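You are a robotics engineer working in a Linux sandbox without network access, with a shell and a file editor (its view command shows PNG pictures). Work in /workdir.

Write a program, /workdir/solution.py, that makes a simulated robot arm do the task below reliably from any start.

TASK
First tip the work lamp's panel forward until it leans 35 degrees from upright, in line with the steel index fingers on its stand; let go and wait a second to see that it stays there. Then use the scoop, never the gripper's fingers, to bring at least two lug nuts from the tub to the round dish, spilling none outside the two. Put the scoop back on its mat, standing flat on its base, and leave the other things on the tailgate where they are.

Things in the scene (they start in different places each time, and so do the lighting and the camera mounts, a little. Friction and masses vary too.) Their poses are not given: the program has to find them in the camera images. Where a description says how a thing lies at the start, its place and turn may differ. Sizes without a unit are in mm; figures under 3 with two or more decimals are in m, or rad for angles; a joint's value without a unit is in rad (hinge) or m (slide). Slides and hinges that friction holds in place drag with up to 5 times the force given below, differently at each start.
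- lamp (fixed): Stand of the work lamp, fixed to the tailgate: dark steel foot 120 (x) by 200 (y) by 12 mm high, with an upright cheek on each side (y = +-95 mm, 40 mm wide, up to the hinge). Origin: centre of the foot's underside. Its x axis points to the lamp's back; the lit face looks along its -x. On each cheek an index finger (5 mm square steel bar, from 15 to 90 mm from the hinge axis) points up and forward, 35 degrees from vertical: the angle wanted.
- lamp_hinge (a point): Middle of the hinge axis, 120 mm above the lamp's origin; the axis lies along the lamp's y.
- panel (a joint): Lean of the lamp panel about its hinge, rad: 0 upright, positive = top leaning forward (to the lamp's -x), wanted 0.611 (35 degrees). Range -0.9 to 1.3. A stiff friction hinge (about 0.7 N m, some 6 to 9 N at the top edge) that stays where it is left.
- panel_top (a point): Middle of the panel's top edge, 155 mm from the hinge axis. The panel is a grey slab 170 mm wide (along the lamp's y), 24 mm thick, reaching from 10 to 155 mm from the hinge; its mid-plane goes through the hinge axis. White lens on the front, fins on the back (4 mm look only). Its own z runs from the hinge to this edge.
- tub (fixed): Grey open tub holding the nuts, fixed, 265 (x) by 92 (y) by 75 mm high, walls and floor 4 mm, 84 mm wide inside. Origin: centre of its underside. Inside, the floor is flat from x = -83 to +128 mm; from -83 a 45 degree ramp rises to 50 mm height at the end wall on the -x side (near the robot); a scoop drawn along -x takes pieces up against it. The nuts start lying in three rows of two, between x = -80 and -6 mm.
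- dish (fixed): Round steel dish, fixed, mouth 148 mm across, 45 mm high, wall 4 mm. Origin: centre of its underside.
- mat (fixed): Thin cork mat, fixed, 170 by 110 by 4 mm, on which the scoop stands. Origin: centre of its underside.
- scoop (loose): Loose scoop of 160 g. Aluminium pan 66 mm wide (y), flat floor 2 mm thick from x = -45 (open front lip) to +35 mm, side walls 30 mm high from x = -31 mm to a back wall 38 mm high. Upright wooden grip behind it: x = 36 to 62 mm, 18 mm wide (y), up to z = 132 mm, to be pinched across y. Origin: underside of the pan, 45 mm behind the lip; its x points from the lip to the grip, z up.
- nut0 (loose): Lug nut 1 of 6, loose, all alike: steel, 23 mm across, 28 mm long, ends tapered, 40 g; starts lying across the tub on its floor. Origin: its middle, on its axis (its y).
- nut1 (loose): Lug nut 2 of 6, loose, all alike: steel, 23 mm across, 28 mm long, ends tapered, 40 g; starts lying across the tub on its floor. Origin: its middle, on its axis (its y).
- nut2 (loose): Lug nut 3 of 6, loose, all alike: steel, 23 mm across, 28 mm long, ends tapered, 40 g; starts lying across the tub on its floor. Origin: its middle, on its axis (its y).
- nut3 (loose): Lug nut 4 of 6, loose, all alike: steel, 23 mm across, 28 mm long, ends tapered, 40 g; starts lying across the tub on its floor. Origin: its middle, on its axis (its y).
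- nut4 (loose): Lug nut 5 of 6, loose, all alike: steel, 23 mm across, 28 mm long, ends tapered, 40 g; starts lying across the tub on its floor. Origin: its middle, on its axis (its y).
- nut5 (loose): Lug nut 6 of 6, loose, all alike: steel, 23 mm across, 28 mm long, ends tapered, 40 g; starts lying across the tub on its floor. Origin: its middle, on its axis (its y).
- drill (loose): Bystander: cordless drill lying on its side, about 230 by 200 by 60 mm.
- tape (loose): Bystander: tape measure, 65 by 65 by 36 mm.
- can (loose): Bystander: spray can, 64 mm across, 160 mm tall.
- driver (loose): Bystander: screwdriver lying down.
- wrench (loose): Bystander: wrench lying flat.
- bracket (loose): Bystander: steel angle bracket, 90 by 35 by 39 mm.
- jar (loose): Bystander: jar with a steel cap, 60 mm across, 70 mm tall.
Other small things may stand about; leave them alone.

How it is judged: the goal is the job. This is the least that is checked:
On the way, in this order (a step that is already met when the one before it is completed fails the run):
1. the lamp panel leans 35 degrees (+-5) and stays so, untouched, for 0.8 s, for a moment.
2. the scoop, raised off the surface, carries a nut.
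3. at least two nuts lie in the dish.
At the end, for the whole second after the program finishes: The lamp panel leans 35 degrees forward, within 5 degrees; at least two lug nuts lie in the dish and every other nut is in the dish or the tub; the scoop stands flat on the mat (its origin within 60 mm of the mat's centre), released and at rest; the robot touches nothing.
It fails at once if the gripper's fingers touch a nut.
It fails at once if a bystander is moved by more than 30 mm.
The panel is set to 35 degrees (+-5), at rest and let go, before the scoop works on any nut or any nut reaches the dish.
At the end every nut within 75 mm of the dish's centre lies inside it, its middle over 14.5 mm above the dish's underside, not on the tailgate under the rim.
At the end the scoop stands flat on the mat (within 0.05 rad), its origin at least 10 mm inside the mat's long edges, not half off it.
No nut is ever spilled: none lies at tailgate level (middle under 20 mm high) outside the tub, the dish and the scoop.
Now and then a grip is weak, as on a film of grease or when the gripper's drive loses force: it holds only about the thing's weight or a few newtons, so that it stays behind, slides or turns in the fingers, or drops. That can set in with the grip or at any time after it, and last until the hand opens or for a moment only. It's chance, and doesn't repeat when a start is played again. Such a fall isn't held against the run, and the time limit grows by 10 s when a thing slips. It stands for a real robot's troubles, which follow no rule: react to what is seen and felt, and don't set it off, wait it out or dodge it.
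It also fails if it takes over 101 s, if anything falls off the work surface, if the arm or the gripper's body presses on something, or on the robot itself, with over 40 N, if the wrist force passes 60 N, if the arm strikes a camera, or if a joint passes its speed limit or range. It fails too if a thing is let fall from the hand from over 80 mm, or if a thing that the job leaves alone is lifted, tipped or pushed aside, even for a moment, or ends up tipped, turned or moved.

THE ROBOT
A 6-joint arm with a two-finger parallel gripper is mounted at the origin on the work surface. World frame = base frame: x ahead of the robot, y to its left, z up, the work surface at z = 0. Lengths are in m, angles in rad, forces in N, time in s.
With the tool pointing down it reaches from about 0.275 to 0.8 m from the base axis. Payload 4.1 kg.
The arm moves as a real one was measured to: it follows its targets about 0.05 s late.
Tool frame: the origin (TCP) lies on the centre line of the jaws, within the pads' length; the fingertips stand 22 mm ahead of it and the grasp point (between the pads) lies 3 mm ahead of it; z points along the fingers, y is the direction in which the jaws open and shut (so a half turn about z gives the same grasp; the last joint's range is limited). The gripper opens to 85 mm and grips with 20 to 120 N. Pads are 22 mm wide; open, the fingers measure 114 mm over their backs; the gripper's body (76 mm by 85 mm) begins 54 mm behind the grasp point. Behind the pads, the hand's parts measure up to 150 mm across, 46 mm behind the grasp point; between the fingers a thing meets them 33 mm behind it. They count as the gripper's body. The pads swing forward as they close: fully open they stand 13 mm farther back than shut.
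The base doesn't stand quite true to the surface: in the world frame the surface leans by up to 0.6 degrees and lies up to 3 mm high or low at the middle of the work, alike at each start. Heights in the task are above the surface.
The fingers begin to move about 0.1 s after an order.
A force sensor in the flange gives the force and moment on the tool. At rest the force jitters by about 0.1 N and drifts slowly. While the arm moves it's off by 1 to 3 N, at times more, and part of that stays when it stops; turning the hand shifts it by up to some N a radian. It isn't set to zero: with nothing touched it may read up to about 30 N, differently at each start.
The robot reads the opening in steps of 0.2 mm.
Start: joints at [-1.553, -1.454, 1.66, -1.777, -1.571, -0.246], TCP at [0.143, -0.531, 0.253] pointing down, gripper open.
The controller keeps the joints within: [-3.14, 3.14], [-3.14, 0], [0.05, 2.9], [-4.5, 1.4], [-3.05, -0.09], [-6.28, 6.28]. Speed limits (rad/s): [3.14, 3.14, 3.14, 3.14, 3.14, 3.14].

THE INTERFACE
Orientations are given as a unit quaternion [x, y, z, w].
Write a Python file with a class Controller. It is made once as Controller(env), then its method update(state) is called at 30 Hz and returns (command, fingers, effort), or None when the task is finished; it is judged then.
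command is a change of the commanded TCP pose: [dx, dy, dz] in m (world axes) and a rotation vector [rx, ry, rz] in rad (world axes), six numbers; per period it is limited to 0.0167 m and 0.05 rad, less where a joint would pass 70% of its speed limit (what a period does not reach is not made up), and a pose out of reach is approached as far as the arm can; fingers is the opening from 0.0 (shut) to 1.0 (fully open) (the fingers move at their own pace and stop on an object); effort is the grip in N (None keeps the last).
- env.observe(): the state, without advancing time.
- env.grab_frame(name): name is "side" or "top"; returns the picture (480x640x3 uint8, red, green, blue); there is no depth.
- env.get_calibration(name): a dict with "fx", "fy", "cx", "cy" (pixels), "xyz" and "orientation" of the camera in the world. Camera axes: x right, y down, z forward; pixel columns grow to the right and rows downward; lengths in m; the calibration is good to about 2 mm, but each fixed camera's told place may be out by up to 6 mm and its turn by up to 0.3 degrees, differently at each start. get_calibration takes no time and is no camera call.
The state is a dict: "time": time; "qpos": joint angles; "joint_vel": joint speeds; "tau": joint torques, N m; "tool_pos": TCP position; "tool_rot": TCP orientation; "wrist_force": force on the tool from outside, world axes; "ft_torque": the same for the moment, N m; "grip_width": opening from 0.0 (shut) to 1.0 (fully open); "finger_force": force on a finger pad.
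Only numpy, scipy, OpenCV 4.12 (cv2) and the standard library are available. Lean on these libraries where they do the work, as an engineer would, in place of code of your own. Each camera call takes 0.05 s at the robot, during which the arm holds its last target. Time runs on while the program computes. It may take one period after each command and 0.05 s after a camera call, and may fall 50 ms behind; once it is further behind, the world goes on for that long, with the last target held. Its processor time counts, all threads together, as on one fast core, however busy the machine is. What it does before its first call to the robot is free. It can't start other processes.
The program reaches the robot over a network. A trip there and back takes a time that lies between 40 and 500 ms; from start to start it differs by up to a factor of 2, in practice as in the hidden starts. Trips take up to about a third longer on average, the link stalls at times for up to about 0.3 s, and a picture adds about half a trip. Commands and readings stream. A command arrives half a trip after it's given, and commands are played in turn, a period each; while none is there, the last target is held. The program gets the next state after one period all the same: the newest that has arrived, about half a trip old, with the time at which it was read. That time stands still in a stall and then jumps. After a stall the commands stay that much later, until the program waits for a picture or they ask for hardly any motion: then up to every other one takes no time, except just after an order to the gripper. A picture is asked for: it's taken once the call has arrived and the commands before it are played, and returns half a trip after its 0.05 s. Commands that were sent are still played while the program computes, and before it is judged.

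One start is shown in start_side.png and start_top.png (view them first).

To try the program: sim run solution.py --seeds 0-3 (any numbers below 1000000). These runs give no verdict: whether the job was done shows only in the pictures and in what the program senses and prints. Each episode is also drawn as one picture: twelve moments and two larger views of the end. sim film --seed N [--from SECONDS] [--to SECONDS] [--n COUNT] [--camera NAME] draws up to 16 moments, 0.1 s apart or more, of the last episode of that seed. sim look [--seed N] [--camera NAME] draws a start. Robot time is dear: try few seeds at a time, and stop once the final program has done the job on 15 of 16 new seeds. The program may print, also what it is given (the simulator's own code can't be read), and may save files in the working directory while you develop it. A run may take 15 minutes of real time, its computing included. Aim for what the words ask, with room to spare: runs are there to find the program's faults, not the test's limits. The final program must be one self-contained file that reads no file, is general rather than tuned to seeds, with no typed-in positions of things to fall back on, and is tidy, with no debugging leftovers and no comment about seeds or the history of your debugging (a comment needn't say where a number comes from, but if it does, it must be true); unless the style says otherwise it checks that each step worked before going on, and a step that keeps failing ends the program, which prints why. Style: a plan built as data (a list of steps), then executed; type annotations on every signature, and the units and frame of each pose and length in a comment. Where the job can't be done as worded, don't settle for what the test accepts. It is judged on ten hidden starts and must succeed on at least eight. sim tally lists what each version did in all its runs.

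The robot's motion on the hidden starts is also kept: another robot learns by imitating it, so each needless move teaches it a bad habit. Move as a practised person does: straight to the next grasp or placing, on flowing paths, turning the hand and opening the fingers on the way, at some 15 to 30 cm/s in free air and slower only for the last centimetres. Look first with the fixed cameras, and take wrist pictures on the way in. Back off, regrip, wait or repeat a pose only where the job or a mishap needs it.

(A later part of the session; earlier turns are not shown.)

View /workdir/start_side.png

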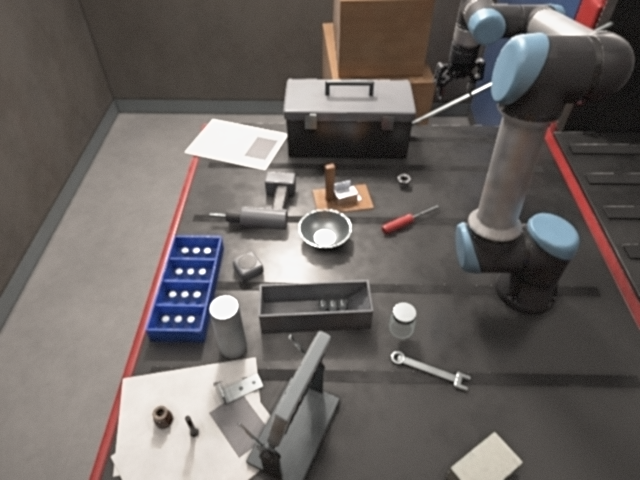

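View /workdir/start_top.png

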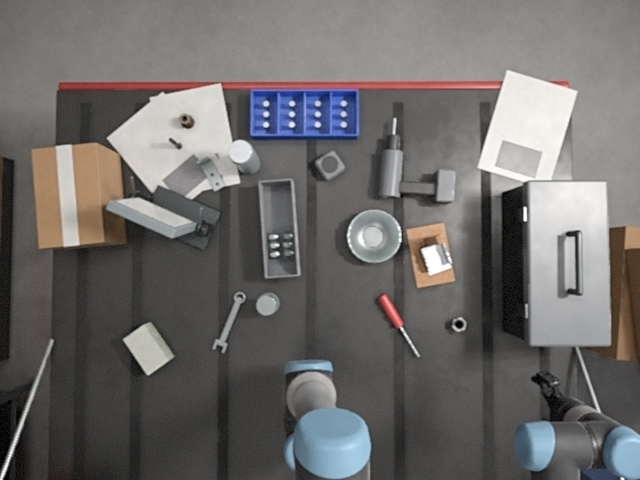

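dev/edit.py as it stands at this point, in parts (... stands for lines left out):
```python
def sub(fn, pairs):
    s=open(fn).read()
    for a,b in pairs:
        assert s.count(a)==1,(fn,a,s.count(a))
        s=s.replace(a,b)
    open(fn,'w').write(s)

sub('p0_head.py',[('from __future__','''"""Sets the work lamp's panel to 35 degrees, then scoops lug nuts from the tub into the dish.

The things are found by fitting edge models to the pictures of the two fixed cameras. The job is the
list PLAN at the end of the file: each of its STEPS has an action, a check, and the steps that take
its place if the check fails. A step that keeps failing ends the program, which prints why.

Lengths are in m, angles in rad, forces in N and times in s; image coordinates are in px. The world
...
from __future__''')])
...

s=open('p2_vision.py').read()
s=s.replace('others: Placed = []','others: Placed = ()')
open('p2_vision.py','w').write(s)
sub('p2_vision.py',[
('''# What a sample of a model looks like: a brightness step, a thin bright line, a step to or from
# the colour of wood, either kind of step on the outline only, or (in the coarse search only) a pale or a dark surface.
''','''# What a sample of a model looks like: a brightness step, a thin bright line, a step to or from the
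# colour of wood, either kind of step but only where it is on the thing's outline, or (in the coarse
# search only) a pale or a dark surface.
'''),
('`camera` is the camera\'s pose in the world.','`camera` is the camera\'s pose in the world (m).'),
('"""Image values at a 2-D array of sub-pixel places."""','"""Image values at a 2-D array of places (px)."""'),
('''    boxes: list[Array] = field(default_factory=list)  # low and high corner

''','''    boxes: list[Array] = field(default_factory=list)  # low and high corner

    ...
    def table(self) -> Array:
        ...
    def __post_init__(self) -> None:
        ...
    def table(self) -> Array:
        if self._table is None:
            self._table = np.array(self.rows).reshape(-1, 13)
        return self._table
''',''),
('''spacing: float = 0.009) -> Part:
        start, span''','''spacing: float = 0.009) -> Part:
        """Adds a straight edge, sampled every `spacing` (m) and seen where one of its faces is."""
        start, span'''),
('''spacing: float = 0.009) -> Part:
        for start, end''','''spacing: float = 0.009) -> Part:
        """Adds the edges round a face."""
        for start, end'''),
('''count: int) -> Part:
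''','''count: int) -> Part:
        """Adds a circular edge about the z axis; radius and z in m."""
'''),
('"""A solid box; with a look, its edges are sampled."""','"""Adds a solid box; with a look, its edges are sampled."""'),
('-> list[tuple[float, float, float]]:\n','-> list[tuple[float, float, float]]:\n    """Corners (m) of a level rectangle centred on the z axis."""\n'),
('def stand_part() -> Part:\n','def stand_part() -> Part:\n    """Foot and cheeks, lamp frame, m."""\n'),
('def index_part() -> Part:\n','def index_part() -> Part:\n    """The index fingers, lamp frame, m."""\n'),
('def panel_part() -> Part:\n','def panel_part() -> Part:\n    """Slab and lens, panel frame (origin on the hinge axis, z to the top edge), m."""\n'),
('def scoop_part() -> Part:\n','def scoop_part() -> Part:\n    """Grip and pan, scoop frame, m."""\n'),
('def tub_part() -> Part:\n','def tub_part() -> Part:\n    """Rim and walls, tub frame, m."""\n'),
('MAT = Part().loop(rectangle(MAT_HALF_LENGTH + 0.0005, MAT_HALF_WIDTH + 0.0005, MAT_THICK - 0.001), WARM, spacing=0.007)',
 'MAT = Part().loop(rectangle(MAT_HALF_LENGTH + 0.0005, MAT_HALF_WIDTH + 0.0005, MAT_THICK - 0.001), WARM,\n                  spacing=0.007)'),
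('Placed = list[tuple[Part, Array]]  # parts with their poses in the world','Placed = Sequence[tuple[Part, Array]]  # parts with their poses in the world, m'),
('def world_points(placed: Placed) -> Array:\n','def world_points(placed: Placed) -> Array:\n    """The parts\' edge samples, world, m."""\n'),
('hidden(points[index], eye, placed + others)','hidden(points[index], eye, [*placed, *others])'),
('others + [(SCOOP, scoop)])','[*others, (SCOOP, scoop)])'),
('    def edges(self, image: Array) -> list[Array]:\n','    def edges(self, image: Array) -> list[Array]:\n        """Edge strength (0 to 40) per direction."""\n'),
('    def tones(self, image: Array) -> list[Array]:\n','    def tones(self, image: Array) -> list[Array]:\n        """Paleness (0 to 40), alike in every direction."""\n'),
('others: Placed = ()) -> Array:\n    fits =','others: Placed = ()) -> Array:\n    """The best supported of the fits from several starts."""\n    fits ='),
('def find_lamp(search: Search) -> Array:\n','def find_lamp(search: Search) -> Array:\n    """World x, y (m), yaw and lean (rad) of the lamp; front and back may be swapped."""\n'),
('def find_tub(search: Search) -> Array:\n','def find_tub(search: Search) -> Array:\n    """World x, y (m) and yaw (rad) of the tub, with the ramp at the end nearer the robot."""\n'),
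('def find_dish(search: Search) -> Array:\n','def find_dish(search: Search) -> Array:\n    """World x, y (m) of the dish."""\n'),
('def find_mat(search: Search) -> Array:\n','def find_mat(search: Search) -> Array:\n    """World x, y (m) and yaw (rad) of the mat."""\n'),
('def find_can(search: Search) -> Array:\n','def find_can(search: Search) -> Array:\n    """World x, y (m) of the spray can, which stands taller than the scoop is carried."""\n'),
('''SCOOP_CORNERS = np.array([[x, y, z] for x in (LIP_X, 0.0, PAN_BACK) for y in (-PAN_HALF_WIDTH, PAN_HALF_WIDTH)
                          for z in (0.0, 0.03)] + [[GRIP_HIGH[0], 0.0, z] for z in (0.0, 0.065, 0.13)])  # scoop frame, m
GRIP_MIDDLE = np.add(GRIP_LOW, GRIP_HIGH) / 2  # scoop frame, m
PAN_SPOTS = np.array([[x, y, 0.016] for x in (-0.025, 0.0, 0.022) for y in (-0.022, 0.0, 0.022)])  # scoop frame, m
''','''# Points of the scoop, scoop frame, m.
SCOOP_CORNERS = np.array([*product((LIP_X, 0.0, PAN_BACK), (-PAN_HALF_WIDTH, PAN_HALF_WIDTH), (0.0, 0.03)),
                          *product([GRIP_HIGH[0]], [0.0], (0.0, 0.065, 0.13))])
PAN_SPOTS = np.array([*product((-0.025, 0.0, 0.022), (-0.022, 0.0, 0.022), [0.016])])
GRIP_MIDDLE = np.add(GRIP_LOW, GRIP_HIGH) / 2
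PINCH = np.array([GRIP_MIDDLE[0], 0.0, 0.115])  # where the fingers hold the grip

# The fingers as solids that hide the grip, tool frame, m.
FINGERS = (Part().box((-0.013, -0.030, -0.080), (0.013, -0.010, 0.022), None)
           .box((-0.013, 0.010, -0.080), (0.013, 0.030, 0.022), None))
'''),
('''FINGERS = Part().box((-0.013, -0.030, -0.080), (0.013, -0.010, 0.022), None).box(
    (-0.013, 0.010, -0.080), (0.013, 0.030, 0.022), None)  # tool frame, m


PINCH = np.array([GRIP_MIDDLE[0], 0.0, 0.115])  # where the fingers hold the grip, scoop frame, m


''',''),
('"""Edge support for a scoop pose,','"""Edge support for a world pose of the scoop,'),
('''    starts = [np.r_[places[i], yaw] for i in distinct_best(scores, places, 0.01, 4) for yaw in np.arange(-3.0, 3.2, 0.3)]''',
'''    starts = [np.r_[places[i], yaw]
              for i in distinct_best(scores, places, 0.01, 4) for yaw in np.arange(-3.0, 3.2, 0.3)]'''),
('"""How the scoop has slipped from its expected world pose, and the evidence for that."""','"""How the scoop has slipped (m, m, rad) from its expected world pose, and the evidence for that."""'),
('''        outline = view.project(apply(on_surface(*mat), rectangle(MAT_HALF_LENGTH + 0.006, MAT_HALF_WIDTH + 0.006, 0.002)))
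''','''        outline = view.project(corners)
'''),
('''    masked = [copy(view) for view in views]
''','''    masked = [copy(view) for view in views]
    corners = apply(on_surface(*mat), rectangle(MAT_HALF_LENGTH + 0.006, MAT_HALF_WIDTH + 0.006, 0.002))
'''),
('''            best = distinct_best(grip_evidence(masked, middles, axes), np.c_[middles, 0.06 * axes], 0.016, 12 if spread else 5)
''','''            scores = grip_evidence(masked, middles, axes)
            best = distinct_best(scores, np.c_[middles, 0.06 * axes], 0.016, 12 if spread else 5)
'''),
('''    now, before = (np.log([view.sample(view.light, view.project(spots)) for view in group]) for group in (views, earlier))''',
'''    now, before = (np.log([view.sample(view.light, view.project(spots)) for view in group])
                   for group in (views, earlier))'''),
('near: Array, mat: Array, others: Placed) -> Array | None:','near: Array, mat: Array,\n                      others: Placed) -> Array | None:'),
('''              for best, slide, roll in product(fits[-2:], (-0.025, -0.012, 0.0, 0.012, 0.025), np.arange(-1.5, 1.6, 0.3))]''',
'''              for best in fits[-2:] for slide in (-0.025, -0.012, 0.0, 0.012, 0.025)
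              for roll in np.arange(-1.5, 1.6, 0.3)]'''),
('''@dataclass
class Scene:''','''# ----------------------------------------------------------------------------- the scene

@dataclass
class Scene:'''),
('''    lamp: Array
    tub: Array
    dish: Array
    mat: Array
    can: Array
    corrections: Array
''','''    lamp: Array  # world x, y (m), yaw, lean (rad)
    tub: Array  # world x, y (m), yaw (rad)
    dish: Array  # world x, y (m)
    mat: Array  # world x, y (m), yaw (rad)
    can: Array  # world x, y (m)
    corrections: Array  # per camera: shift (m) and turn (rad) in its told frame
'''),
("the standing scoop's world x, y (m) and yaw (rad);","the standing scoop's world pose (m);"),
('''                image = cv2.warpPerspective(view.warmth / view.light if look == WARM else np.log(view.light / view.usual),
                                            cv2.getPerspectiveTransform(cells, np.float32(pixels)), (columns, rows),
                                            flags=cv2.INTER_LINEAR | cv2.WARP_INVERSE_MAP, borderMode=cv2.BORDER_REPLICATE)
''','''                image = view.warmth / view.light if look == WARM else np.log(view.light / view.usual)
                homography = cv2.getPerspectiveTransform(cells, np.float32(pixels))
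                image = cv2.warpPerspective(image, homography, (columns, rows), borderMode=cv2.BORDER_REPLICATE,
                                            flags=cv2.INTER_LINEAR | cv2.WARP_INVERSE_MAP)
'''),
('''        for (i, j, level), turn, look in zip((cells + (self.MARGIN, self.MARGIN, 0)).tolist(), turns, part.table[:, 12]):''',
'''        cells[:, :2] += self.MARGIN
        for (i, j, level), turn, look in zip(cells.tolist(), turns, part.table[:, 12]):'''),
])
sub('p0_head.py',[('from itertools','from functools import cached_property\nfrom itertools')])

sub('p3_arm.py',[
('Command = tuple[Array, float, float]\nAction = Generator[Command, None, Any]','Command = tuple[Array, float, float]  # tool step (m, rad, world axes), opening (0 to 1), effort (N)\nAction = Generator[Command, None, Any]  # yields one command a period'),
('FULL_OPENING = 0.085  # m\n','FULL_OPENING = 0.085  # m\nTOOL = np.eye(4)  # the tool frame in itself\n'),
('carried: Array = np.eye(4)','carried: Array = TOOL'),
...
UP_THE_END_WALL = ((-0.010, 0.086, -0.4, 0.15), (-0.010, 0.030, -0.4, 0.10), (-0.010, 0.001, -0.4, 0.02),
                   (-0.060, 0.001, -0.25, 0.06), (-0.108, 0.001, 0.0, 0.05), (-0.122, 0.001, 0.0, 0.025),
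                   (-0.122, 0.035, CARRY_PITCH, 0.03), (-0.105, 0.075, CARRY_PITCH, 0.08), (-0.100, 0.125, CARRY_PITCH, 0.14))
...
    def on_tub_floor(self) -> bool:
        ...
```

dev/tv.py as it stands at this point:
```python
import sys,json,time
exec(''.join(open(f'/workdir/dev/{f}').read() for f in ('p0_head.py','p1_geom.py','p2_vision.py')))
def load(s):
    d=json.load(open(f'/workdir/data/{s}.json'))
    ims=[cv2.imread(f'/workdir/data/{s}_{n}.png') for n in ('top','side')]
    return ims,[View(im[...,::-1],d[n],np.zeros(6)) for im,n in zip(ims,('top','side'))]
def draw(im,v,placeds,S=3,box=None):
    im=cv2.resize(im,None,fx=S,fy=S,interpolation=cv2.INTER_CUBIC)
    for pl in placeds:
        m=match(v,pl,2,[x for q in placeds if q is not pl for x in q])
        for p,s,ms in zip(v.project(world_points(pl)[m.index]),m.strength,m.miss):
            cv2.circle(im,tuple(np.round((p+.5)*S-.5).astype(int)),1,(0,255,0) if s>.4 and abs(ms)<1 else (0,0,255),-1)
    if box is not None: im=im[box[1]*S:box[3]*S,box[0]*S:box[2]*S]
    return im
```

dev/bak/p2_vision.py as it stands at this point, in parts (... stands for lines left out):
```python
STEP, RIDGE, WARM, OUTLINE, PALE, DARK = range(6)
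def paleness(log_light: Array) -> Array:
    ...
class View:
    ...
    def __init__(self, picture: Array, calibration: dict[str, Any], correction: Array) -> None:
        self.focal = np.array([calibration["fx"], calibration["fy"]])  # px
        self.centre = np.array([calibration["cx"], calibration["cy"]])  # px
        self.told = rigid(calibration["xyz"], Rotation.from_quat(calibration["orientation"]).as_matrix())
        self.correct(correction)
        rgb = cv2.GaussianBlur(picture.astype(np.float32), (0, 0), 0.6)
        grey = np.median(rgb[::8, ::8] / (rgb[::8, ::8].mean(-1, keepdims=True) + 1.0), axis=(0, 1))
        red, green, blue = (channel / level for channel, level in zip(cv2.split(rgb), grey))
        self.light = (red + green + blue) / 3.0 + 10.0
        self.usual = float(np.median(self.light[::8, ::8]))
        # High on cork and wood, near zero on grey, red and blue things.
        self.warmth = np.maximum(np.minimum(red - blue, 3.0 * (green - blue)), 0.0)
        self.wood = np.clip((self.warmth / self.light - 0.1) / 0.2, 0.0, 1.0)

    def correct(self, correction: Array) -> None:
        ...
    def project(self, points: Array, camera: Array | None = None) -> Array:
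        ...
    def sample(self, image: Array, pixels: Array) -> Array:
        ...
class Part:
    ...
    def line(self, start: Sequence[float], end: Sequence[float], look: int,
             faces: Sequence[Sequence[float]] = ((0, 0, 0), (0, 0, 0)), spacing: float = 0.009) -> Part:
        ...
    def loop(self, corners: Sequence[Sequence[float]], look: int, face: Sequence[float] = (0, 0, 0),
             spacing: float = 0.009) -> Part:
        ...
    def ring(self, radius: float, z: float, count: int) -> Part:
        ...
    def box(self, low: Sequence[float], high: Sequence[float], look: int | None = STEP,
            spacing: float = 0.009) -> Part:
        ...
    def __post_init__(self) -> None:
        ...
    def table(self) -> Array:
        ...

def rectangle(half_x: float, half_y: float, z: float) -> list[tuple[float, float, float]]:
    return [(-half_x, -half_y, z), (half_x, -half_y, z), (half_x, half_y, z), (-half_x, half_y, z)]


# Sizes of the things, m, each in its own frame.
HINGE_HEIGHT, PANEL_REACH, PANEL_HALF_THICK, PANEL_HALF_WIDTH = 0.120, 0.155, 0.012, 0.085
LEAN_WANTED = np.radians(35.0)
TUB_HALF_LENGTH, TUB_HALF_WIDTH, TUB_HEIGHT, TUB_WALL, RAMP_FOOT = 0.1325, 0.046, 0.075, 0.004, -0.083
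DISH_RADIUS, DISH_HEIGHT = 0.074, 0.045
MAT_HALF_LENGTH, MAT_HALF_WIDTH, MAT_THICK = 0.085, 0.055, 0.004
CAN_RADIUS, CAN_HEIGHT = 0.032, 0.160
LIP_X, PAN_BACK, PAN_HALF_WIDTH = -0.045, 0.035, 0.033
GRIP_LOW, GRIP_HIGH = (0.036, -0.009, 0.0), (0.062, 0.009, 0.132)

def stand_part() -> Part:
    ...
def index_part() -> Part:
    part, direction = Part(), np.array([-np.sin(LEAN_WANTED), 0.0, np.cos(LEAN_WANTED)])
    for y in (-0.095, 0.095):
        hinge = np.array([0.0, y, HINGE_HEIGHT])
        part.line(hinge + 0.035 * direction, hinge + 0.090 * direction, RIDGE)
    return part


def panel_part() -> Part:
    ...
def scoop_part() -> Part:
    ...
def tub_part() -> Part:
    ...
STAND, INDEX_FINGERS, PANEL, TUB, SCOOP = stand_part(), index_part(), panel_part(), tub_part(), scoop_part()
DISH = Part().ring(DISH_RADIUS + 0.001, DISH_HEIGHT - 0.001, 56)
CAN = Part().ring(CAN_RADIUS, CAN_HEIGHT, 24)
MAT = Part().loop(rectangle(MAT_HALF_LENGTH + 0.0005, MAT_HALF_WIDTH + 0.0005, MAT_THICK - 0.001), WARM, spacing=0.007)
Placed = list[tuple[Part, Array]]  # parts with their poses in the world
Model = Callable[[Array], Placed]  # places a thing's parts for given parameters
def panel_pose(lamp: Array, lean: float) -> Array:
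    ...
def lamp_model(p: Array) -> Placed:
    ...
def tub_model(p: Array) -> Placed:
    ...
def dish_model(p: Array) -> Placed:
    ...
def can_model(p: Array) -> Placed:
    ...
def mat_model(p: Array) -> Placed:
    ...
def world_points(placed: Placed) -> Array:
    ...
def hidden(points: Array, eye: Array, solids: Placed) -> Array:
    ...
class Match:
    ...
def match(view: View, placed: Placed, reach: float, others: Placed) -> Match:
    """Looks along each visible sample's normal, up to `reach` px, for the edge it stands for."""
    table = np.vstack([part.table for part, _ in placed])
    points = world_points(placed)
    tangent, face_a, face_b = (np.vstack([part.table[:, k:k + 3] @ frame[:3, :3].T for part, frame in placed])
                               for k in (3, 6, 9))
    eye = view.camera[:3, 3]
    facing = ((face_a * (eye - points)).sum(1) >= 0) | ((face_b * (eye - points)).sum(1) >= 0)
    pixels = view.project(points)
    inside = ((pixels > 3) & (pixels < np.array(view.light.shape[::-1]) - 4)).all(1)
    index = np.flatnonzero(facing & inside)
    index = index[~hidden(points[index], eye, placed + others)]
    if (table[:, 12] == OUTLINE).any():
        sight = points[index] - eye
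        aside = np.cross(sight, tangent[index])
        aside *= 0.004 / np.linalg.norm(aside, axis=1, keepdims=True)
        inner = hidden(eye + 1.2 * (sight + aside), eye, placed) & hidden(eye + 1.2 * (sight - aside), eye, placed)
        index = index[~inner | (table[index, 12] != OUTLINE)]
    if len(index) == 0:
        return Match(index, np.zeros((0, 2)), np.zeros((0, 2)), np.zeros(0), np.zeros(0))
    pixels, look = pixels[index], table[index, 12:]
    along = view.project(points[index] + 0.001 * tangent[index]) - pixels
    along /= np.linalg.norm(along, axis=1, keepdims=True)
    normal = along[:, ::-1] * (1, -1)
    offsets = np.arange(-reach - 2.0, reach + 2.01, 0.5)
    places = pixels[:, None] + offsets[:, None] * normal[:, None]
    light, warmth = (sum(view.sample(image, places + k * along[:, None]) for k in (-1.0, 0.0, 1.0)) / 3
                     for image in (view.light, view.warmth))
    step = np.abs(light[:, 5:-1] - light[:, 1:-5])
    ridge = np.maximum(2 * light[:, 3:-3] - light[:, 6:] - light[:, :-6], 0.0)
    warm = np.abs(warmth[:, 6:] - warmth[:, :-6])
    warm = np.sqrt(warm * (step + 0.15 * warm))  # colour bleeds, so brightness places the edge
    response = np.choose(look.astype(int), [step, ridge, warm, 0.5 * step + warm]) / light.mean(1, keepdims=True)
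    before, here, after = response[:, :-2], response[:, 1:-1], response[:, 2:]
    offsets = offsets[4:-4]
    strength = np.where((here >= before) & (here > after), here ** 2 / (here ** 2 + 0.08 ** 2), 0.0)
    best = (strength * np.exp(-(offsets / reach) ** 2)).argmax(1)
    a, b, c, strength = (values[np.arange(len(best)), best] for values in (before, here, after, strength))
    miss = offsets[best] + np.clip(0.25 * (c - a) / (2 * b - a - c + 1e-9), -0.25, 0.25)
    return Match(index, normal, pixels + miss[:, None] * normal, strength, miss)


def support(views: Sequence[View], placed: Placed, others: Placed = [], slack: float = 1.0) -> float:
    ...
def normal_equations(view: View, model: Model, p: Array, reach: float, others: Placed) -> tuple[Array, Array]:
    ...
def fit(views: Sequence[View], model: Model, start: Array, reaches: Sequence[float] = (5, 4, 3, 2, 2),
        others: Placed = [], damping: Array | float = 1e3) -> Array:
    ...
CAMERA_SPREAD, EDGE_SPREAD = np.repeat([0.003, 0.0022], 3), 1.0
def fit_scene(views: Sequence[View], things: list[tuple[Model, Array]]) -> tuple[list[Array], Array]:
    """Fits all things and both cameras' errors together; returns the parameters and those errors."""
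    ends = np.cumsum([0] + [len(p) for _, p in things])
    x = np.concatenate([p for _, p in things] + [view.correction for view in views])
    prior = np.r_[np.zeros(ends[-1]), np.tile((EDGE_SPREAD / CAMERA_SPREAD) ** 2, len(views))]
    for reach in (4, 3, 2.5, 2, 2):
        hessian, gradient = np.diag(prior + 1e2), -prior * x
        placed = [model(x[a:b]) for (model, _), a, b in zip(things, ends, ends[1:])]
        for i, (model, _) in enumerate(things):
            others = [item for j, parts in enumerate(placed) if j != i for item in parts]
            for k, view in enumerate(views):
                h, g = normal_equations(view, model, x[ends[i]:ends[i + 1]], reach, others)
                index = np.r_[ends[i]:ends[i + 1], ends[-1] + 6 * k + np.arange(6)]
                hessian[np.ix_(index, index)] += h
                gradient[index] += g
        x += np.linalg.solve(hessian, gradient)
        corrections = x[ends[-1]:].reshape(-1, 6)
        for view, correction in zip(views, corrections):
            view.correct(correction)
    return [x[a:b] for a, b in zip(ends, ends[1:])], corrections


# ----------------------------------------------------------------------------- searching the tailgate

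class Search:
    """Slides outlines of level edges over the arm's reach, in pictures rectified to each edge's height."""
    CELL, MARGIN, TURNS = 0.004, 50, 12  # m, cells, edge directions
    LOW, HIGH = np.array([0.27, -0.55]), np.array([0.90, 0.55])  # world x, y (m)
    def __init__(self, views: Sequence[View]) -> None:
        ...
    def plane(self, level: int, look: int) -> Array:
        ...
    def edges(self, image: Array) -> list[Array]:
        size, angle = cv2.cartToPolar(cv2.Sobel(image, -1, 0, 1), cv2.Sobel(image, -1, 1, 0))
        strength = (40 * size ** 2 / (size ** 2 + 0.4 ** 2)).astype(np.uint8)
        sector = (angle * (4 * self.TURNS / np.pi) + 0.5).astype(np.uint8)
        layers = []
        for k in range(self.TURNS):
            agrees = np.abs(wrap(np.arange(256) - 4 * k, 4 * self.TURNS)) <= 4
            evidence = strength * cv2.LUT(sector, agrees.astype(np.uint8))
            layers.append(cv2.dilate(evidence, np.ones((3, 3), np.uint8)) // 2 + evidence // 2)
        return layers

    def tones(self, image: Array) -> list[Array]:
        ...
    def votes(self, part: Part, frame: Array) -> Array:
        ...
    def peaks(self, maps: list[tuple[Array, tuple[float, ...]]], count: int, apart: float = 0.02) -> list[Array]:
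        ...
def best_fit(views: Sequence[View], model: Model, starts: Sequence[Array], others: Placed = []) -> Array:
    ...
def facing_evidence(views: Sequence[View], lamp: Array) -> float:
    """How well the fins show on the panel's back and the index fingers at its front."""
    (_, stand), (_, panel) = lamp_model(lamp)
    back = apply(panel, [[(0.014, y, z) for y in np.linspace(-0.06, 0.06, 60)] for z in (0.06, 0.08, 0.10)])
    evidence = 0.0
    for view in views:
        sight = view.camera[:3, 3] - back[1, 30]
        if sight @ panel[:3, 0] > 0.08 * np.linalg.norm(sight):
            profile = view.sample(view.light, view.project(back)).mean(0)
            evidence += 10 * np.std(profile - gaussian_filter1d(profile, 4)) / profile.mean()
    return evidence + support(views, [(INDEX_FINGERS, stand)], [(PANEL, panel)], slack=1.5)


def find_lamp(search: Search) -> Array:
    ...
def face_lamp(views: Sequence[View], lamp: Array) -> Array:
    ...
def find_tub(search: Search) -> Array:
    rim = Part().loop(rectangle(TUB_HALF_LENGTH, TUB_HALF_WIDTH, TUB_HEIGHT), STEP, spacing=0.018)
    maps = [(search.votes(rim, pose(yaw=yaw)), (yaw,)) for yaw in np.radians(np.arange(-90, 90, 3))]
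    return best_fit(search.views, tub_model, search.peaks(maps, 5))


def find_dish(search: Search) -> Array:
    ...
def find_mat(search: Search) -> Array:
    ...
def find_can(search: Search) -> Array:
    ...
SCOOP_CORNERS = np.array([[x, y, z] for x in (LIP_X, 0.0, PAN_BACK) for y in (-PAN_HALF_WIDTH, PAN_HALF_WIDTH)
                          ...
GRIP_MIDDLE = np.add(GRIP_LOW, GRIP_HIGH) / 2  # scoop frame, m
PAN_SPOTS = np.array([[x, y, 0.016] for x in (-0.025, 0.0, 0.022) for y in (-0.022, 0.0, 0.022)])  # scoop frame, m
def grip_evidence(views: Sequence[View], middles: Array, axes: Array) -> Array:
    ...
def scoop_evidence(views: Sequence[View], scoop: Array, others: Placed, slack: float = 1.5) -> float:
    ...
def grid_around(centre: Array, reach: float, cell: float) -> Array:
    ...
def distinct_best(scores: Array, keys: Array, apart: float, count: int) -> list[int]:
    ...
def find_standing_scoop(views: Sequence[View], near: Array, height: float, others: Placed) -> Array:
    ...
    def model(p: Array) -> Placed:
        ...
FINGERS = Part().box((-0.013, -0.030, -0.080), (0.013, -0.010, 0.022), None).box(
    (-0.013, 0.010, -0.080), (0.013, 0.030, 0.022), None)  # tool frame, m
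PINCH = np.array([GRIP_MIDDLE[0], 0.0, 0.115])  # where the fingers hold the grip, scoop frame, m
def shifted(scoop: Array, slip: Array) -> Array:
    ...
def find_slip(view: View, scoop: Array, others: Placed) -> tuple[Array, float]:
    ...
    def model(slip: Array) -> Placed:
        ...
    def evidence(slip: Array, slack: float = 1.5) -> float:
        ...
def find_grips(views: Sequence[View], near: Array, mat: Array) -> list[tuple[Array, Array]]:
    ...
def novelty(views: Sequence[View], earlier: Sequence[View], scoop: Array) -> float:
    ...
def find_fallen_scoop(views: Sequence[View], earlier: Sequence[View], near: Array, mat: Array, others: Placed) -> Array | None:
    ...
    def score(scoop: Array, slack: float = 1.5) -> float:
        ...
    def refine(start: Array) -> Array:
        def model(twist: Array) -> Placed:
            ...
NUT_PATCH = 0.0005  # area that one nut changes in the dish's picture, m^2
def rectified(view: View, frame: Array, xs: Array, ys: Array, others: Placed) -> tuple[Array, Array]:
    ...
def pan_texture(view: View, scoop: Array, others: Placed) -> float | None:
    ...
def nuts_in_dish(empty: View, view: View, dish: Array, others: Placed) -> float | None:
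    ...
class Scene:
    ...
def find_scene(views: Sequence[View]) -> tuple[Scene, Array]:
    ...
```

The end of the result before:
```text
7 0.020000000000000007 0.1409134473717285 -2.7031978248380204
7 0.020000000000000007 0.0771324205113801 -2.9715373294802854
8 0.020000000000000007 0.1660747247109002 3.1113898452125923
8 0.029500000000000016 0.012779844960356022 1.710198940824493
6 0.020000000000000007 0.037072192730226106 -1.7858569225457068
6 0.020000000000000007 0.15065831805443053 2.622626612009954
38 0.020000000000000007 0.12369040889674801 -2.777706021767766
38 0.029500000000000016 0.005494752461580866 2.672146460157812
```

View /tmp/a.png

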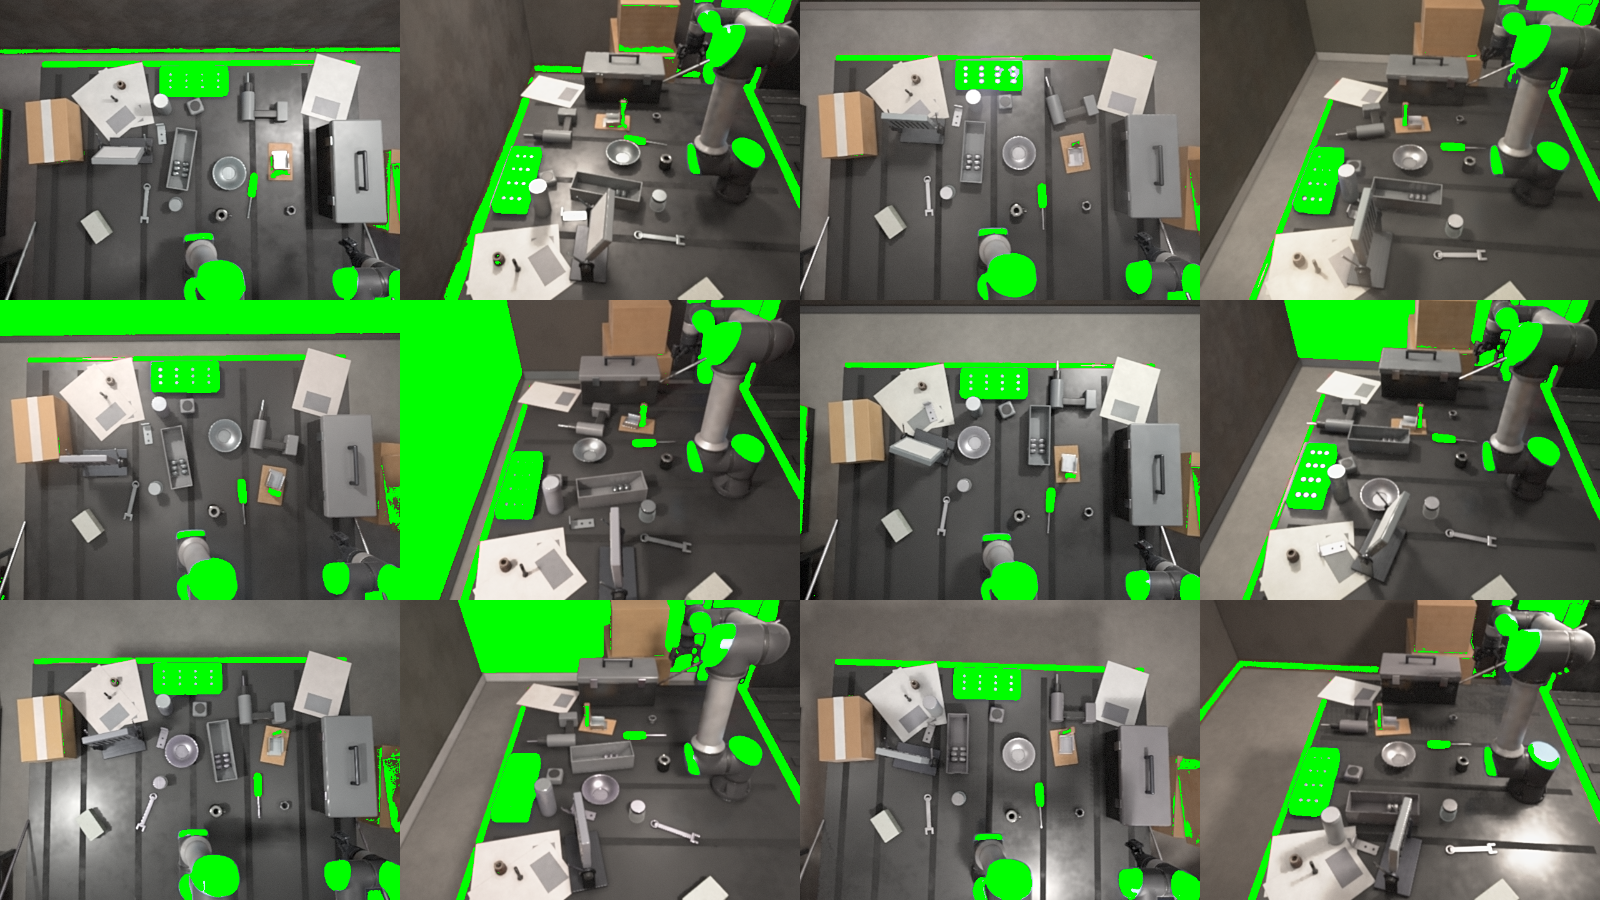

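```bash
cd /workdir/dev; cat > edit4.py <<'E'
exec(open('edit.py').read().split("sub('p0_head.py'")[0])
sub('p2_vision.py',[
('''# What a sample of a model looks like: a brightness step, a thin bright line, a step to or from the
# colour of wood, either kind of step but only where it is on the thing's outline, or (in the coarse
# search only) a pale or a dark surface.
STEP, RIDGE, WARM, OUTLINE, PALE, DARK = range(6)''','''# What a sample of a model looks like: a brightness step, a thin bright line, a thin line bright or
# dark, a step to or from the colour of wood, either kind of step but only where it is on the thing's
# outline, or (in the coarse search only) a pale or a dark surface.
STEP, RIDGE, LINE, WARM, OUTLINE, PALE, DARK = range(7)'''),
('''        self.wood = np.clip((self.warmth / self.light - 0.1) / 0.2, 0.0, 1.0)
''','''        self.wood = np.clip((self.warmth / self.light - 0.1) / 0.2, 0.0, 1.0)
        self.vivid = np.uint8(np.maximum(blue - red, red - green) > 0.25 * self.light)  # 1 on blue and red things
'''),
('hinge + 0.090 * direction, RIDGE)','hinge + 0.090 * direction, LINE)'),
('''    warm = np.abs(warmth[:, 6:]''','''    left, right = light[:, 3:-3] - light[:, :-6], light[:, 3:-3] - light[:, 6:]
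    line = 2 * np.minimum(np.abs(left), np.abs(right)) * (left * right > 0)
    warm = np.abs(warmth[:, 6:]'''),
('''    ridge = np.maximum(2 * light[:, 3:-3] - light[:, 6:] - light[:, :-6], 0.0)
''',''),
('''    line = 2 * np.minimum''','''    ridge = np.maximum(left + right, 0.0)
    line = 2 * np.minimum'''),
('[step, ridge, warm, 0.5 * step + warm]','[step, ridge, line, warm, 0.5 * step + warm]'),
('np.array([0.90, 0.55])','np.array([0.80, 0.55])'),
('''                image = view.warmth / view.light if look == WARM else np.log(view.light / view.usual)
                homography = cv2.getPerspectiveTransform(cells, np.float32(pixels))
                image = cv2.warpPerspective(image, homography, (columns, rows), borderMode=cv2.BORDER_REPLICATE,
                                            flags=cv2.INTER_LINEAR | cv2.WARP_INVERSE_MAP)
                layers.append(self.tones(image) if look in (PALE, DARK) else self.edges(image))
''','''                image = view.warmth / view.light if look == WARM else np.log(view.light / view.usual)
                homography = cv2.getPerspectiveTransform(cells, np.float32(pixels))
                image, vivid = (cv2.warpPerspective(source, homography, (columns, rows), None,
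                                                    cv2.INTER_LINEAR | cv2.WARP_INVERSE_MAP, cv2.BORDER_REPLICATE)
                                for source in (image, view.vivid))
                # The edges of blue and red things are no evidence for grey ones.
                counts = (look == WARM) | (cv2.dilate(vivid, np.ones((5, 5), np.uint8)) == 0)
                layers.append(self.tones(image) if look in (PALE, DARK) else self.edges(image, counts))
'''),
('''    def edges(self, image: Array) -> list[Array]:
        """Edge strength (0 to 40) per direction."""''','''    def edges(self, image: Array, counts: Array) -> list[Array]:
        """Edge strength (0 to 40) per direction, in the cells that count."""'''),
('0.4 ** 2)).astype(np.uint8)','0.4 ** 2)).astype(np.uint8) * counts'),
('''    back = apply(panel, [[(0.014, y, z) for y in np.linspace(-0.06, 0.06, 60)] for z in (0.06, 0.08, 0.10)])
''','''    across = np.arange(-0.06, 0.06, 0.002)  # panel frame, m
    back = apply(panel, [[(0.014, y, z) for y in across] for z in (0.06, 0.08, 0.10)])
'''),
('''            profile = view.sample(view.light, view.project(back)).mean(0)
            evidence += 10 * np.std(profile - gaussian_filter1d(profile, 4)) / profile.mean()
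''','''            profile = np.log(view.sample(view.light, view.project(back))).mean(0)
            ripple = profile - gaussian_filter1d(profile, 5)
            evidence += 10 * abs(np.mean(ripple * np.exp(2j * np.pi * across / FIN_PITCH)))
'''),
('LEAN_WANTED = np.radians(35.0)\n','FIN_PITCH = 0.020\nLEAN_WANTED = np.radians(35.0)  # rad\n'),
('search.peaks(maps, 5))','search.peaks(maps, 8))'),
])
E
python3 edit4.py
cat > t16.py <<'E'
exec(open('tv.py').read())
from multiprocessing import Pool
np.set_printoptions(precision=3,suppress=True,linewidth=220)
_bf=best_fit; LOG=[]
def best_fit(views,model,starts,others=()):
    fits=[fit(views,model,s,(5,3,2.5),others) for s in starts]; sc=np.array([support(views,model(p),others,slack=1.5) for p in fits]); i=sc.argmax()
    near=np.array([np.linalg.norm(p[:2]-fits[i][:2])<0.015 for p in fits])
    LOG.append(f"{model.__name__[:3]} r{np.flatnonzero(near)[0]:<2d} {sc[i]:.2f}/{sc[~near].max() if (~near).any() else 0:.2f}")
    return fits[i]
def one(s):
    LOG.clear(); ims,vs=load(s); t=time.process_time()
    S,sc=find_scene(vs); l=S.lamp; t=time.process_time()-t
    pl=[lamp_model(S.lamp),tub_model(S.tub),dish_model(S.dish),mat_model(S.mat),[(SCOOP,sc)],can_model(S.can)]
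    return f"{s:3d} {t:.2f} {' | '.join(LOG[:4]+LOG[5:])} {l.round(2)} {np.array([support(vs,p) for p in pl]).round(2)} face {facing_evidence(vs,l):.2f} {facing_evidence(vs,l*(1,1,1,-1)+(0,0,np.pi,0)):.2f}"
for t in Pool(4).map(one,eval(sys.argv[1])): print(t)
E
python3 t16.py "[110,*range(64)]"
```

```text
110 1.89 tub r0  0.53/0.50 | dis r0  0.63/0.61 | mat r0  0.48/0.46 | lam r3  0.50/0.47 | can r0  0.89/0.60 [ 0.54  0.31  3.13 -0.38] [0.6  0.91 0.91 0.74 0.69 0.82] face 0.55 0.13
  0 1.89 tub r0  0.72/0.57 | dis r0  0.75/0.49 | mat r0  0.66/0.40 | lam r0  0.71/0.60 | can r0  0.81/0.58 [0.52 0.28 3.18 0.04] [0.64 0.89 0.91 0.79 0.68 0.68] face 1.08 0.12
  1 1.81 tub r0  0.67/0.44 | dis r0  0.71/0.48 | mat r0  0.74/0.00 | lam r0  0.69/0.51 | can r5  0.56/0.56 [ 0.58  0.26  3.04 -0.34] [0.62 0.88 0.9  0.84 0.71 0.43] face 0.74 0.03
  2 1.67 tub r0  0.69/0.51 | dis r0  0.78/0.00 | mat r0  0.77/0.00 | lam r0  0.74/0.44 | can r0  0.80/0.50 [ 0.41  0.31  3.49 -0.4 ] [0.65 0.93 0.94 0.83 0.63 0.71] face 0.49 0.06
  3 1.85 tub r0  0.89/0.69 | dis r0  0.95/0.00 | mat r0  0.83/0.39 | lam r0  0.67/0.46 | can r0  0.82/0.61 [ 0.47  0.25  3.01 -0.52] [0.62 0.87 0.95 0.82 0.6  0.71] face 0.70 0.06
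  4 1.88 tub r0  0.80/0.61 | dis r0  0.89/0.00 | mat r0  0.69/0.45 | lam r0  0.74/0.57 | can r0  0.83/0.50 [ 0.53  0.32  3.26 -0.11] [0.67 0.87 0.94 0.78 0.65 0.71] face 0.66 0.06
  5 1.97 tub r0  0.92/0.70 | dis r0  0.95/0.44 | mat r0  0.78/0.00 | lam r0  0.75/0.55 | can r0  0.77/0.49 [ 0.57  0.32  3.35 -0.03] [0.68 0.92 0.94 0.83 0.67 0.66] face 1.22 0.06
  6 1.85 tub r0  0.77/0.58 | dis r0  0.86/0.41 | mat r0  0.84/0.00 | lam r0  0.74/0.52 | can r0  0.66/0.54 [0.5  0.31 2.77 0.18] [0.69 0.89 0.89 0.84 0.57 0.55] face 2.49 0.02
  7 1.56 tub r0  0.82/0.66 | dis r0  0.86/0.46 | mat r0  0.79/0.00 | lam r0  0.72/0.56 | can r0  0.87/0.55 [0.63 0.25 3.1  0.12] [0.67 0.87 0.89 0.79 0.64 0.78] face 2.77 0.03
  8 1.68 tub r0  0.82/0.59 | dis r0  0.81/0.46 | mat r0  0.78/0.44 | lam r0  0.71/0.52 | can r0  0.85/0.53 [0.47 0.37 3.65 0.1 ] [0.64 0.94 0.94 0.84 0.62 0.74] face 2.37 0.16
  9 1.89 tub r0  0.62/0.45 | dis r0  0.68/0.51 | mat r0  0.57/0.39 | lam r0  0.67/0.54 | can r3  0.50/0.49 [ 0.63  0.31  2.88 -0.03] [0.63 0.88 0.87 0.77 0.66 0.39] face 1.29 0.03
 10 1.91 tub r0  0.69/0.47 | dis r0  0.78/0.00 | mat r0  0.69/0.00 | lam r0  0.71/0.47 | can r0  0.80/0.58 [ 0.53  0.26  2.54 -0.18] [0.65 0.81 0.93 0.75 0.74 0.67] face 0.57 0.06
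 11 1.84 tub r0  0.74/0.64 | dis r0  0.75/0.53 | mat r0  0.73/0.44 | lam r0  0.76/0.44 | can r0  0.81/0.51 [ 0.45  0.26  3.   -0.47] [0.69 0.93 0.96 0.85 0.59 0.68] face 0.72 0.05
 12 1.75 tub r0  0.88/0.64 | dis r0  0.90/0.50 | mat r0  0.72/0.42 | lam r0  0.72/0.57 | can r0  0.87/0.53 [ 0.57  0.27  3.09 -0.13] [0.65 0.9  0.92 0.76 0.71 0.78] face 0.75 0.06
 13 1.71 tub r0  0.73/0.61 | dis r0  0.74/0.46 | mat r0  0.61/0.00 | lam r0  0.75/0.57 | can r0  0.50/0.48 [0.38 0.35 3.15 0.07] [0.67 0.87 0.88 0.76 0.67 0.38] face 0.49 0.04
 14 1.89 tub r0  0.79/0.63 | dis r0  0.81/0.00 | mat r0  0.75/0.36 | lam r0  0.76/0.53 | can r0  0.79/0.63 [ 0.58  0.38  3.54 -0.08] [0.69 0.95 0.95 0.85 0.65 0.73] face 1.18 0.09
 15 1.87 tub r0  0.90/0.67 | dis r0  0.92/0.48 | mat r0  0.73/0.48 | lam r0  0.72/0.56 | can r0  0.50/0.50 [ 0.6   0.33  2.62 -0.13] [0.66 0.94 0.93 0.73 0.68 0.41] face 1.08 0.10
 16 1.91 tub r0  0.85/0.69 | dis r0  0.83/0.00 | mat r0  0.54/0.40 | lam r0  0.70/0.46 | can r0  0.83/0.57 [ 0.55  0.3   2.89 -0.4 ] [0.63 0.93 0.87 0.69 0.65 0.72] face 0.54 0.16
 17 1.77 tub r0  0.59/0.42 | dis r0  0.70/0.57 | mat r0  0.52/0.37 | lam r0  0.70/0.46 | can r0  0.77/0.61 [ 0.44  0.34  3.19 -0.41] [0.63 0.92 0.89 0.7  0.71 0.66] face 0.54 0.08
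 18 1.82 tub r0  0.74/0.52 | dis r0  0.82/0.45 | mat r0  0.76/0.00 | lam r0  0.80/0.67 | can r0  0.83/0.54 [0.38 0.37 2.71 0.18] [0.74 0.95 0.92 0.84 0.69 0.73] face 1.36 0.04
 19 1.93 tub r0  0.80/0.59 | dis r0  0.87/0.00 | mat r0  0.62/0.38 | lam r1  0.70/0.44 | can r0  0.88/0.67 [ 0.56  0.38  3.21 -0.33] [0.62 0.93 0.89 0.63 0.7  0.79] face 0.58 0.06
 20 1.95 tub r0  0.88/0.69 | dis r0  0.84/0.00 | mat r0  0.67/0.36 | lam r0  0.78/0.50 | can r0  0.77/0.53 [ 0.49  0.35  3.24 -0.27] [0.71 0.95 0.94 0.78 0.62 0.66] face 0.72 0.14
 21 1.71 tub r0  0.76/0.65 | dis r0  0.76/0.51 | mat r0  0.74/0.40 | lam r0  0.70/0.40 | can r0  0.84/0.59 [ 0.39  0.3   3.28 -0.49] [0.61 0.87 0.93 0.85 0.66 0.75] face 0.60 0.11
 22 1.89 tub r0  0.89/0.69 | dis r0  0.95/0.00 | mat r0  0.80/0.51 | lam r0  0.78/0.56 | can r0  0.74/0.49 [ 0.48  0.39  3.   -0.21] [0.71 0.91 0.94 0.81 0.67 0.63] face 0.63 0.05
 23 1.85 tub r0  0.90/0.65 | dis r0  0.94/0.51 | mat r0  0.79/0.00 | lam r0  0.72/0.58 | can r0  0.93/0.53 [ 0.52  0.36  2.88 -0.02] [0.71 0.96 0.95 0.8  0.63 0.88] face 0.53 0.06
 24 1.96 tub r0  0.51/0.41 | dis r0  0.69/0.51 | mat r0  0.53/0.38 | lam r0  0.68/0.49 | can r0  0.82/0.55 [ 0.5   0.32  2.81 -0.13] [0.63 0.84 0.91 0.74 0.68 0.68] face 0.70 0.10
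 25 1.90 tub r0  0.91/0.64 | dis r0  0.86/0.00 | mat r0  0.71/0.40 | lam r0  0.66/0.38 | can r0  0.89/0.46 [ 0.35  0.34  3.25 -0.58] [0.62 0.93 0.95 0.68 0.62 0.83] face 0.60 0.24
 26 1.74 tub r0  0.75/0.63 | dis r0  0.74/0.55 | mat r0  0.67/0.42 | lam r0  0.75/0.53 | can r0  0.85/0.53 [0.39 0.32 3.26 0.05] [0.67 0.87 0.92 0.81 0.74 0.75] face 0.55 0.13
 27 1.91 tub r0  0.62/0.52 | dis r0  0.68/0.46 | mat r0  0.64/0.42 | lam r0  0.77/0.55 | can r0  0.78/0.56 [ 0.58  0.38  3.58 -0.17] [0.7  0.94 0.92 0.81 0.67 0.66] face 0.50 0.24
 28 1.90 tub r0  0.95/0.71 | dis r0  0.89/0.47 | mat r0  0.75/0.36 | lam r0  0.77/0.52 | can r0  0.92/0.59 [ 0.56  0.31  2.82 -0.38] [0.7  0.94 0.89 0.74 0.72 0.87] face 0.76 0.08
 29 1.83 tub r0  0.74/0.55 | dis r0  0.84/0.00 | mat r0  0.66/0.00 | lam r0  0.65/0.41 | can r0  0.82/0.56 [ 0.41  0.27  3.14 -0.47] [0.66 0.88 0.94 0.8  0.63 0.69] face 0.55 0.12
 30 1.84 tub r0  0.74/0.65 | dis r0  0.85/0.60 | mat r0  0.56/0.39 | lam r0  0.70/0.52 | can r0  0.88/0.54 [0.59 0.31 2.9  0.03] [0.64 0.87 0.89 0.69 0.7  0.8 ] face 1.31 0.20
 31 1.77 tub r0  0.68/0.55 | dis r0  0.76/0.00 | mat r0  0.63/0.52 | lam r0  0.55/0.53 | can r2  0.63/0.61 [0.51 0.34 2.97 0.  ] [0.6  0.81 0.8  0.7  0.69 0.54] face 0.57 0.04
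 32 1.89 tub r0  0.76/0.55 | dis r0  0.79/0.47 | mat r0  0.77/0.52 | lam r0  0.74/0.58 | can r0  0.68/0.51 [ 0.48  0.35  2.93 -0.06] [0.68 0.9  0.93 0.83 0.68 0.53] face 0.60 0.06
 33 1.90 tub r0  0.87/0.66 | dis r0  0.88/0.00 | mat r0  0.76/0.00 | lam r0  0.70/0.44 | can r0  0.80/0.54 [ 0.45  0.34  2.91 -0.53] [0.65 0.94 0.92 0.79 0.66 0.67] face 0.67 0.10
 34 1.91 tub r0  0.71/0.48 | dis r0  0.86/0.00 | mat r0  0.73/0.45 | lam r0  0.77/0.49 | can r0  0.86/0.53 [ 0.42  0.31  3.15 -0.2 ] [0.7  0.9  0.93 0.85 0.65 0.79] face 0.63 0.05
 35 1.91 tub r0  0.74/0.56 | dis r0  0.81/0.00 | mat r0  0.74/0.00 | lam r0  0.72/0.45 | can r0  0.82/0.52 [ 0.58  0.29  3.06 -0.51] [0.66 0.88 0.94 0.84 0.68 0.72] face 0.77 0.10
 36 1.89 tub r0  0.93/0.69 | dis r0  0.96/0.42 | mat r0  0.85/0.00 | lam r0  0.76/0.57 | can r0  0.75/0.50 [ 0.56  0.35  3.1  -0.05] [0.73 0.92 0.96 0.83 0.74 0.65] face 0.74 0.07
 37 1.82 tub r0  0.87/0.62 | dis r0  0.94/0.47 | mat r0  0.82/0.48 | lam r0  0.65/0.39 | can r0  0.81/0.46 [ 0.46  0.36  3.47 -0.32] [0.57 0.87 0.94 0.8  0.67 0.69] face 0.60 0.07
 38 1.87 tub r0  0.90/0.69 | dis r0  0.84/0.00 | mat r0  0.56/0.43 | lam r0  0.61/0.58 | can r0  0.90/0.55 [0.56 0.36 3.61 0.14] [0.65 0.95 0.91 0.69 0.65 0.85] face 1.85 0.11
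 39 1.83 tub r0  0.93/0.70 | dis r0  0.94/0.00 | mat r0  0.86/0.00 | lam r0  0.74/0.50 | can r0  0.88/0.55 [ 0.55  0.37  2.77 -0.13] [0.67 0.93 0.94 0.85 0.63 0.81] face 0.73 0.04
 40 1.92 tub r0  0.68/0.57 | dis r0  0.79/0.00 | mat r0  0.72/0.49 | lam r0  0.75/0.55 | can r0  0.82/0.48 [ 0.56  0.38  2.87 -0.05] [0.67 0.91 0.91 0.79 0.69 0.7 ] face 0.89 0.03
 41 1.96 tub r0  0.51/0.37 | dis r0  0.75/0.38 | mat r0  0.71/0.49 | lam r0  0.61/0.45 | can r0  0.87/0.49 [0.61 0.32 3.09 0.08] [0.62 0.89 0.94 0.83 0.71 0.78] face 1.67 0.05
 42 1.86 tub r0  0.88/0.65 | dis r0  0.92/0.00 | mat r0  0.80/0.37 | lam r0  0.81/0.62 | can r0  0.90/0.51 [ 0.44  0.39  3.02 -0.06] [0.74 0.94 0.94 0.83 0.73 0.83] face 0.54 0.04
 43 1.87 tub r0  0.84/0.60 | dis r0  0.83/0.00 | mat r0  0.69/0.33 | lam r0  0.78/0.56 | can r0  0.84/0.54 [ 0.49  0.27  3.58 -0.12] [0.71 0.88 0.87 0.82 0.62 0.74] face 0.66 0.04
 44 1.87 tub r0  0.77/0.55 | dis r0  0.87/0.00 | mat r0  0.59/0.38 | lam r0  0.61/0.42 | can r0  0.76/0.48 [ 0.38  0.32  3.74 -0.47] [0.61 0.83 0.93 0.63 0.65 0.64] face 0.71 0.12
 45 1.90 tub r0  0.56/0.49 | dis r0  0.78/0.50 | mat r0  0.71/0.40 | lam r0  0.73/0.51 | can r1  0.57/0.57 [ 0.5   0.31  3.   -0.2 ] [0.65 0.93 0.95 0.84 0.74 0.48] face 0.61 0.11
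 46 1.86 tub r0  0.84/0.62 | dis r0  0.89/0.43 | mat r0  0.79/0.00 | lam r0  0.77/0.60 | can r0  0.86/0.58 [0.43 0.31 3.24 0.14] [0.72 0.87 0.95 0.79 0.71 0.77] face 1.29 0.02
 47 1.78 tub r0  0.77/0.63 | dis r0  0.73/0.50 | mat r0  0.69/0.32 | lam r0  0.71/0.54 | can r0  0.82/0.49 [0.41 0.24 2.67 0.16] [0.68 0.88 0.94 0.79 0.66 0.71] face 1.38 0.07
 48 1.82 tub r0  0.69/0.48 | dis r0  0.88/0.38 | mat r0  0.73/0.00 | lam r0  0.72/0.62 | can r0  0.64/0.51 [ 0.59  0.27  3.15 -0.09] [0.66 0.89 0.94 0.84 0.64 0.55] face 0.57 0.06
 49 1.84 tub r0  0.82/0.61 | dis r0  0.92/0.43 | mat r0  0.81/0.41 | lam r0  0.75/0.54 | can r0  0.83/0.50 [ 0.48  0.25  2.89 -0.07] [0.71 0.86 0.93 0.83 0.62 0.7 ] face 0.55 0.05
 50 1.97 tub r0  0.63/0.42 | dis r0  0.78/0.57 | mat r0  0.61/0.37 | lam r0  0.71/0.48 | can r0  0.82/0.65 [ 0.6   0.38  3.   -0.41] [0.68 0.95 0.92 0.7  0.68 0.69] face 0.41 0.14
 51 1.84 tub r0  0.77/0.58 | dis r0  0.82/0.44 | mat r0  0.83/0.48 | lam r0  0.71/0.49 | can r0  0.78/0.62 [0.44 0.32 2.73 0.02] [0.62 0.91 0.92 0.85 0.63 0.67] face 0.63 0.13
 52 1.82 tub r0  0.81/0.58 | dis r0  0.89/0.52 | mat r0  0.79/0.37 | lam r0  0.72/0.51 | can r0  0.86/0.58 [ 0.44  0.38  2.9  -0.11] [0.66 0.95 0.88 0.77 0.63 0.77] face 0.67 0.03
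 53 1.80 tub r0  0.90/0.67 | dis r0  0.88/0.00 | mat r0  0.78/0.36 | lam r0  0.76/0.53 | can r0  0.86/0.62 [ 0.38  0.33  3.47 -0.5 ] [0.71 0.88 0.87 0.78 0.72 0.79] face 0.68 0.11
 54 1.83 tub r0  0.58/0.50 | dis r0  0.71/0.57 | mat r0  0.58/0.46 | lam r0  0.69/0.48 | can r2  0.47/0.46 [ 0.43  0.29  2.86 -0.52] [0.68 0.94 0.93 0.8  0.73 0.36] face 0.77 0.12
 55 2.05 tub r0  0.74/0.63 | dis r0  0.75/0.45 | mat r0  0.61/0.42 | lam r0  0.71/0.57 | can r0  0.82/0.55 [ 0.47  0.22  2.99 -0.21] [0.63 0.92 0.91 0.76 0.69 0.7 ] face 0.57 0.06
 56 1.84 tub r0  0.63/0.46 | dis r0  0.78/0.53 | mat r0  0.68/0.49 | lam r0  0.72/0.50 | can r0  0.83/0.57 [ 0.43  0.3   3.45 -0.34] [0.65 0.88 0.96 0.81 0.7  0.71] face 0.49 0.06
 57 1.88 tub r0  0.63/0.48 | dis r0  0.72/0.41 | mat r0  0.60/0.37 | lam r0  0.76/0.51 | can r0  0.81/0.54 [ 0.45  0.23  2.51 -0.41] [0.68 0.86 0.88 0.69 0.72 0.7 ] face 0.67 0.11
 58 1.83 tub r0  0.75/0.60 | dis r0  0.86/0.00 | mat r0  0.77/0.37 | lam r0  0.71/0.54 | can r0  0.83/0.55 [0.39 0.34 3.25 0.07] [0.63 0.92 0.92 0.83 0.73 0.71] face 0.58 0.04
 59 1.88 tub r0  0.77/0.59 | dis r0  0.84/0.52 | mat r0  0.75/0.49 | lam r0  0.75/0.46 | can r0  0.72/0.57 [ 0.4   0.23  2.63 -0.42] [0.69 0.92 0.93 0.84 0.64 0.64] face 0.44 0.04
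 60 1.84 tub r0  0.56/0.46 | dis r0  0.73/0.48 | mat r0  0.54/0.41 | lam r0  0.73/0.50 | can r0  0.88/0.58 [0.47 0.25 3.52 0.09] [0.65 0.96 0.86 0.75 0.68 0.79] face 1.36 0.11
 61 1.88 tub r0  0.69/0.56 | dis r0  0.80/0.00 | mat r0  0.67/0.41 | lam r0  0.80/0.57 | can r0  0.86/0.55 [ 0.56  0.27  3.33 -0.24] [0.73 0.91 0.95 0.78 0.73 0.77] face 0.49 0.06
 62 1.87 tub r0  0.81/0.62 | dis r0  0.83/0.00 | mat r0  0.74/0.41 | lam r0  0.71/0.59 | can r0  0.84/0.53 [ 0.42  0.35  3.42 -0.04] [0.74 0.9  0.91 0.8  0.7  0.74] face 0.84 0.09
 63 1.82 tub r0  0.60/0.40 | dis r0  0.72/0.00 | mat r0  0.64/0.37 | lam r0  0.67/0.56 | can r0  0.58/0.40 [0.47 0.39 3.15 0.09] [0.63 0.6  0.66 0.67 0.63 0.43] face 0.38 0.04
```

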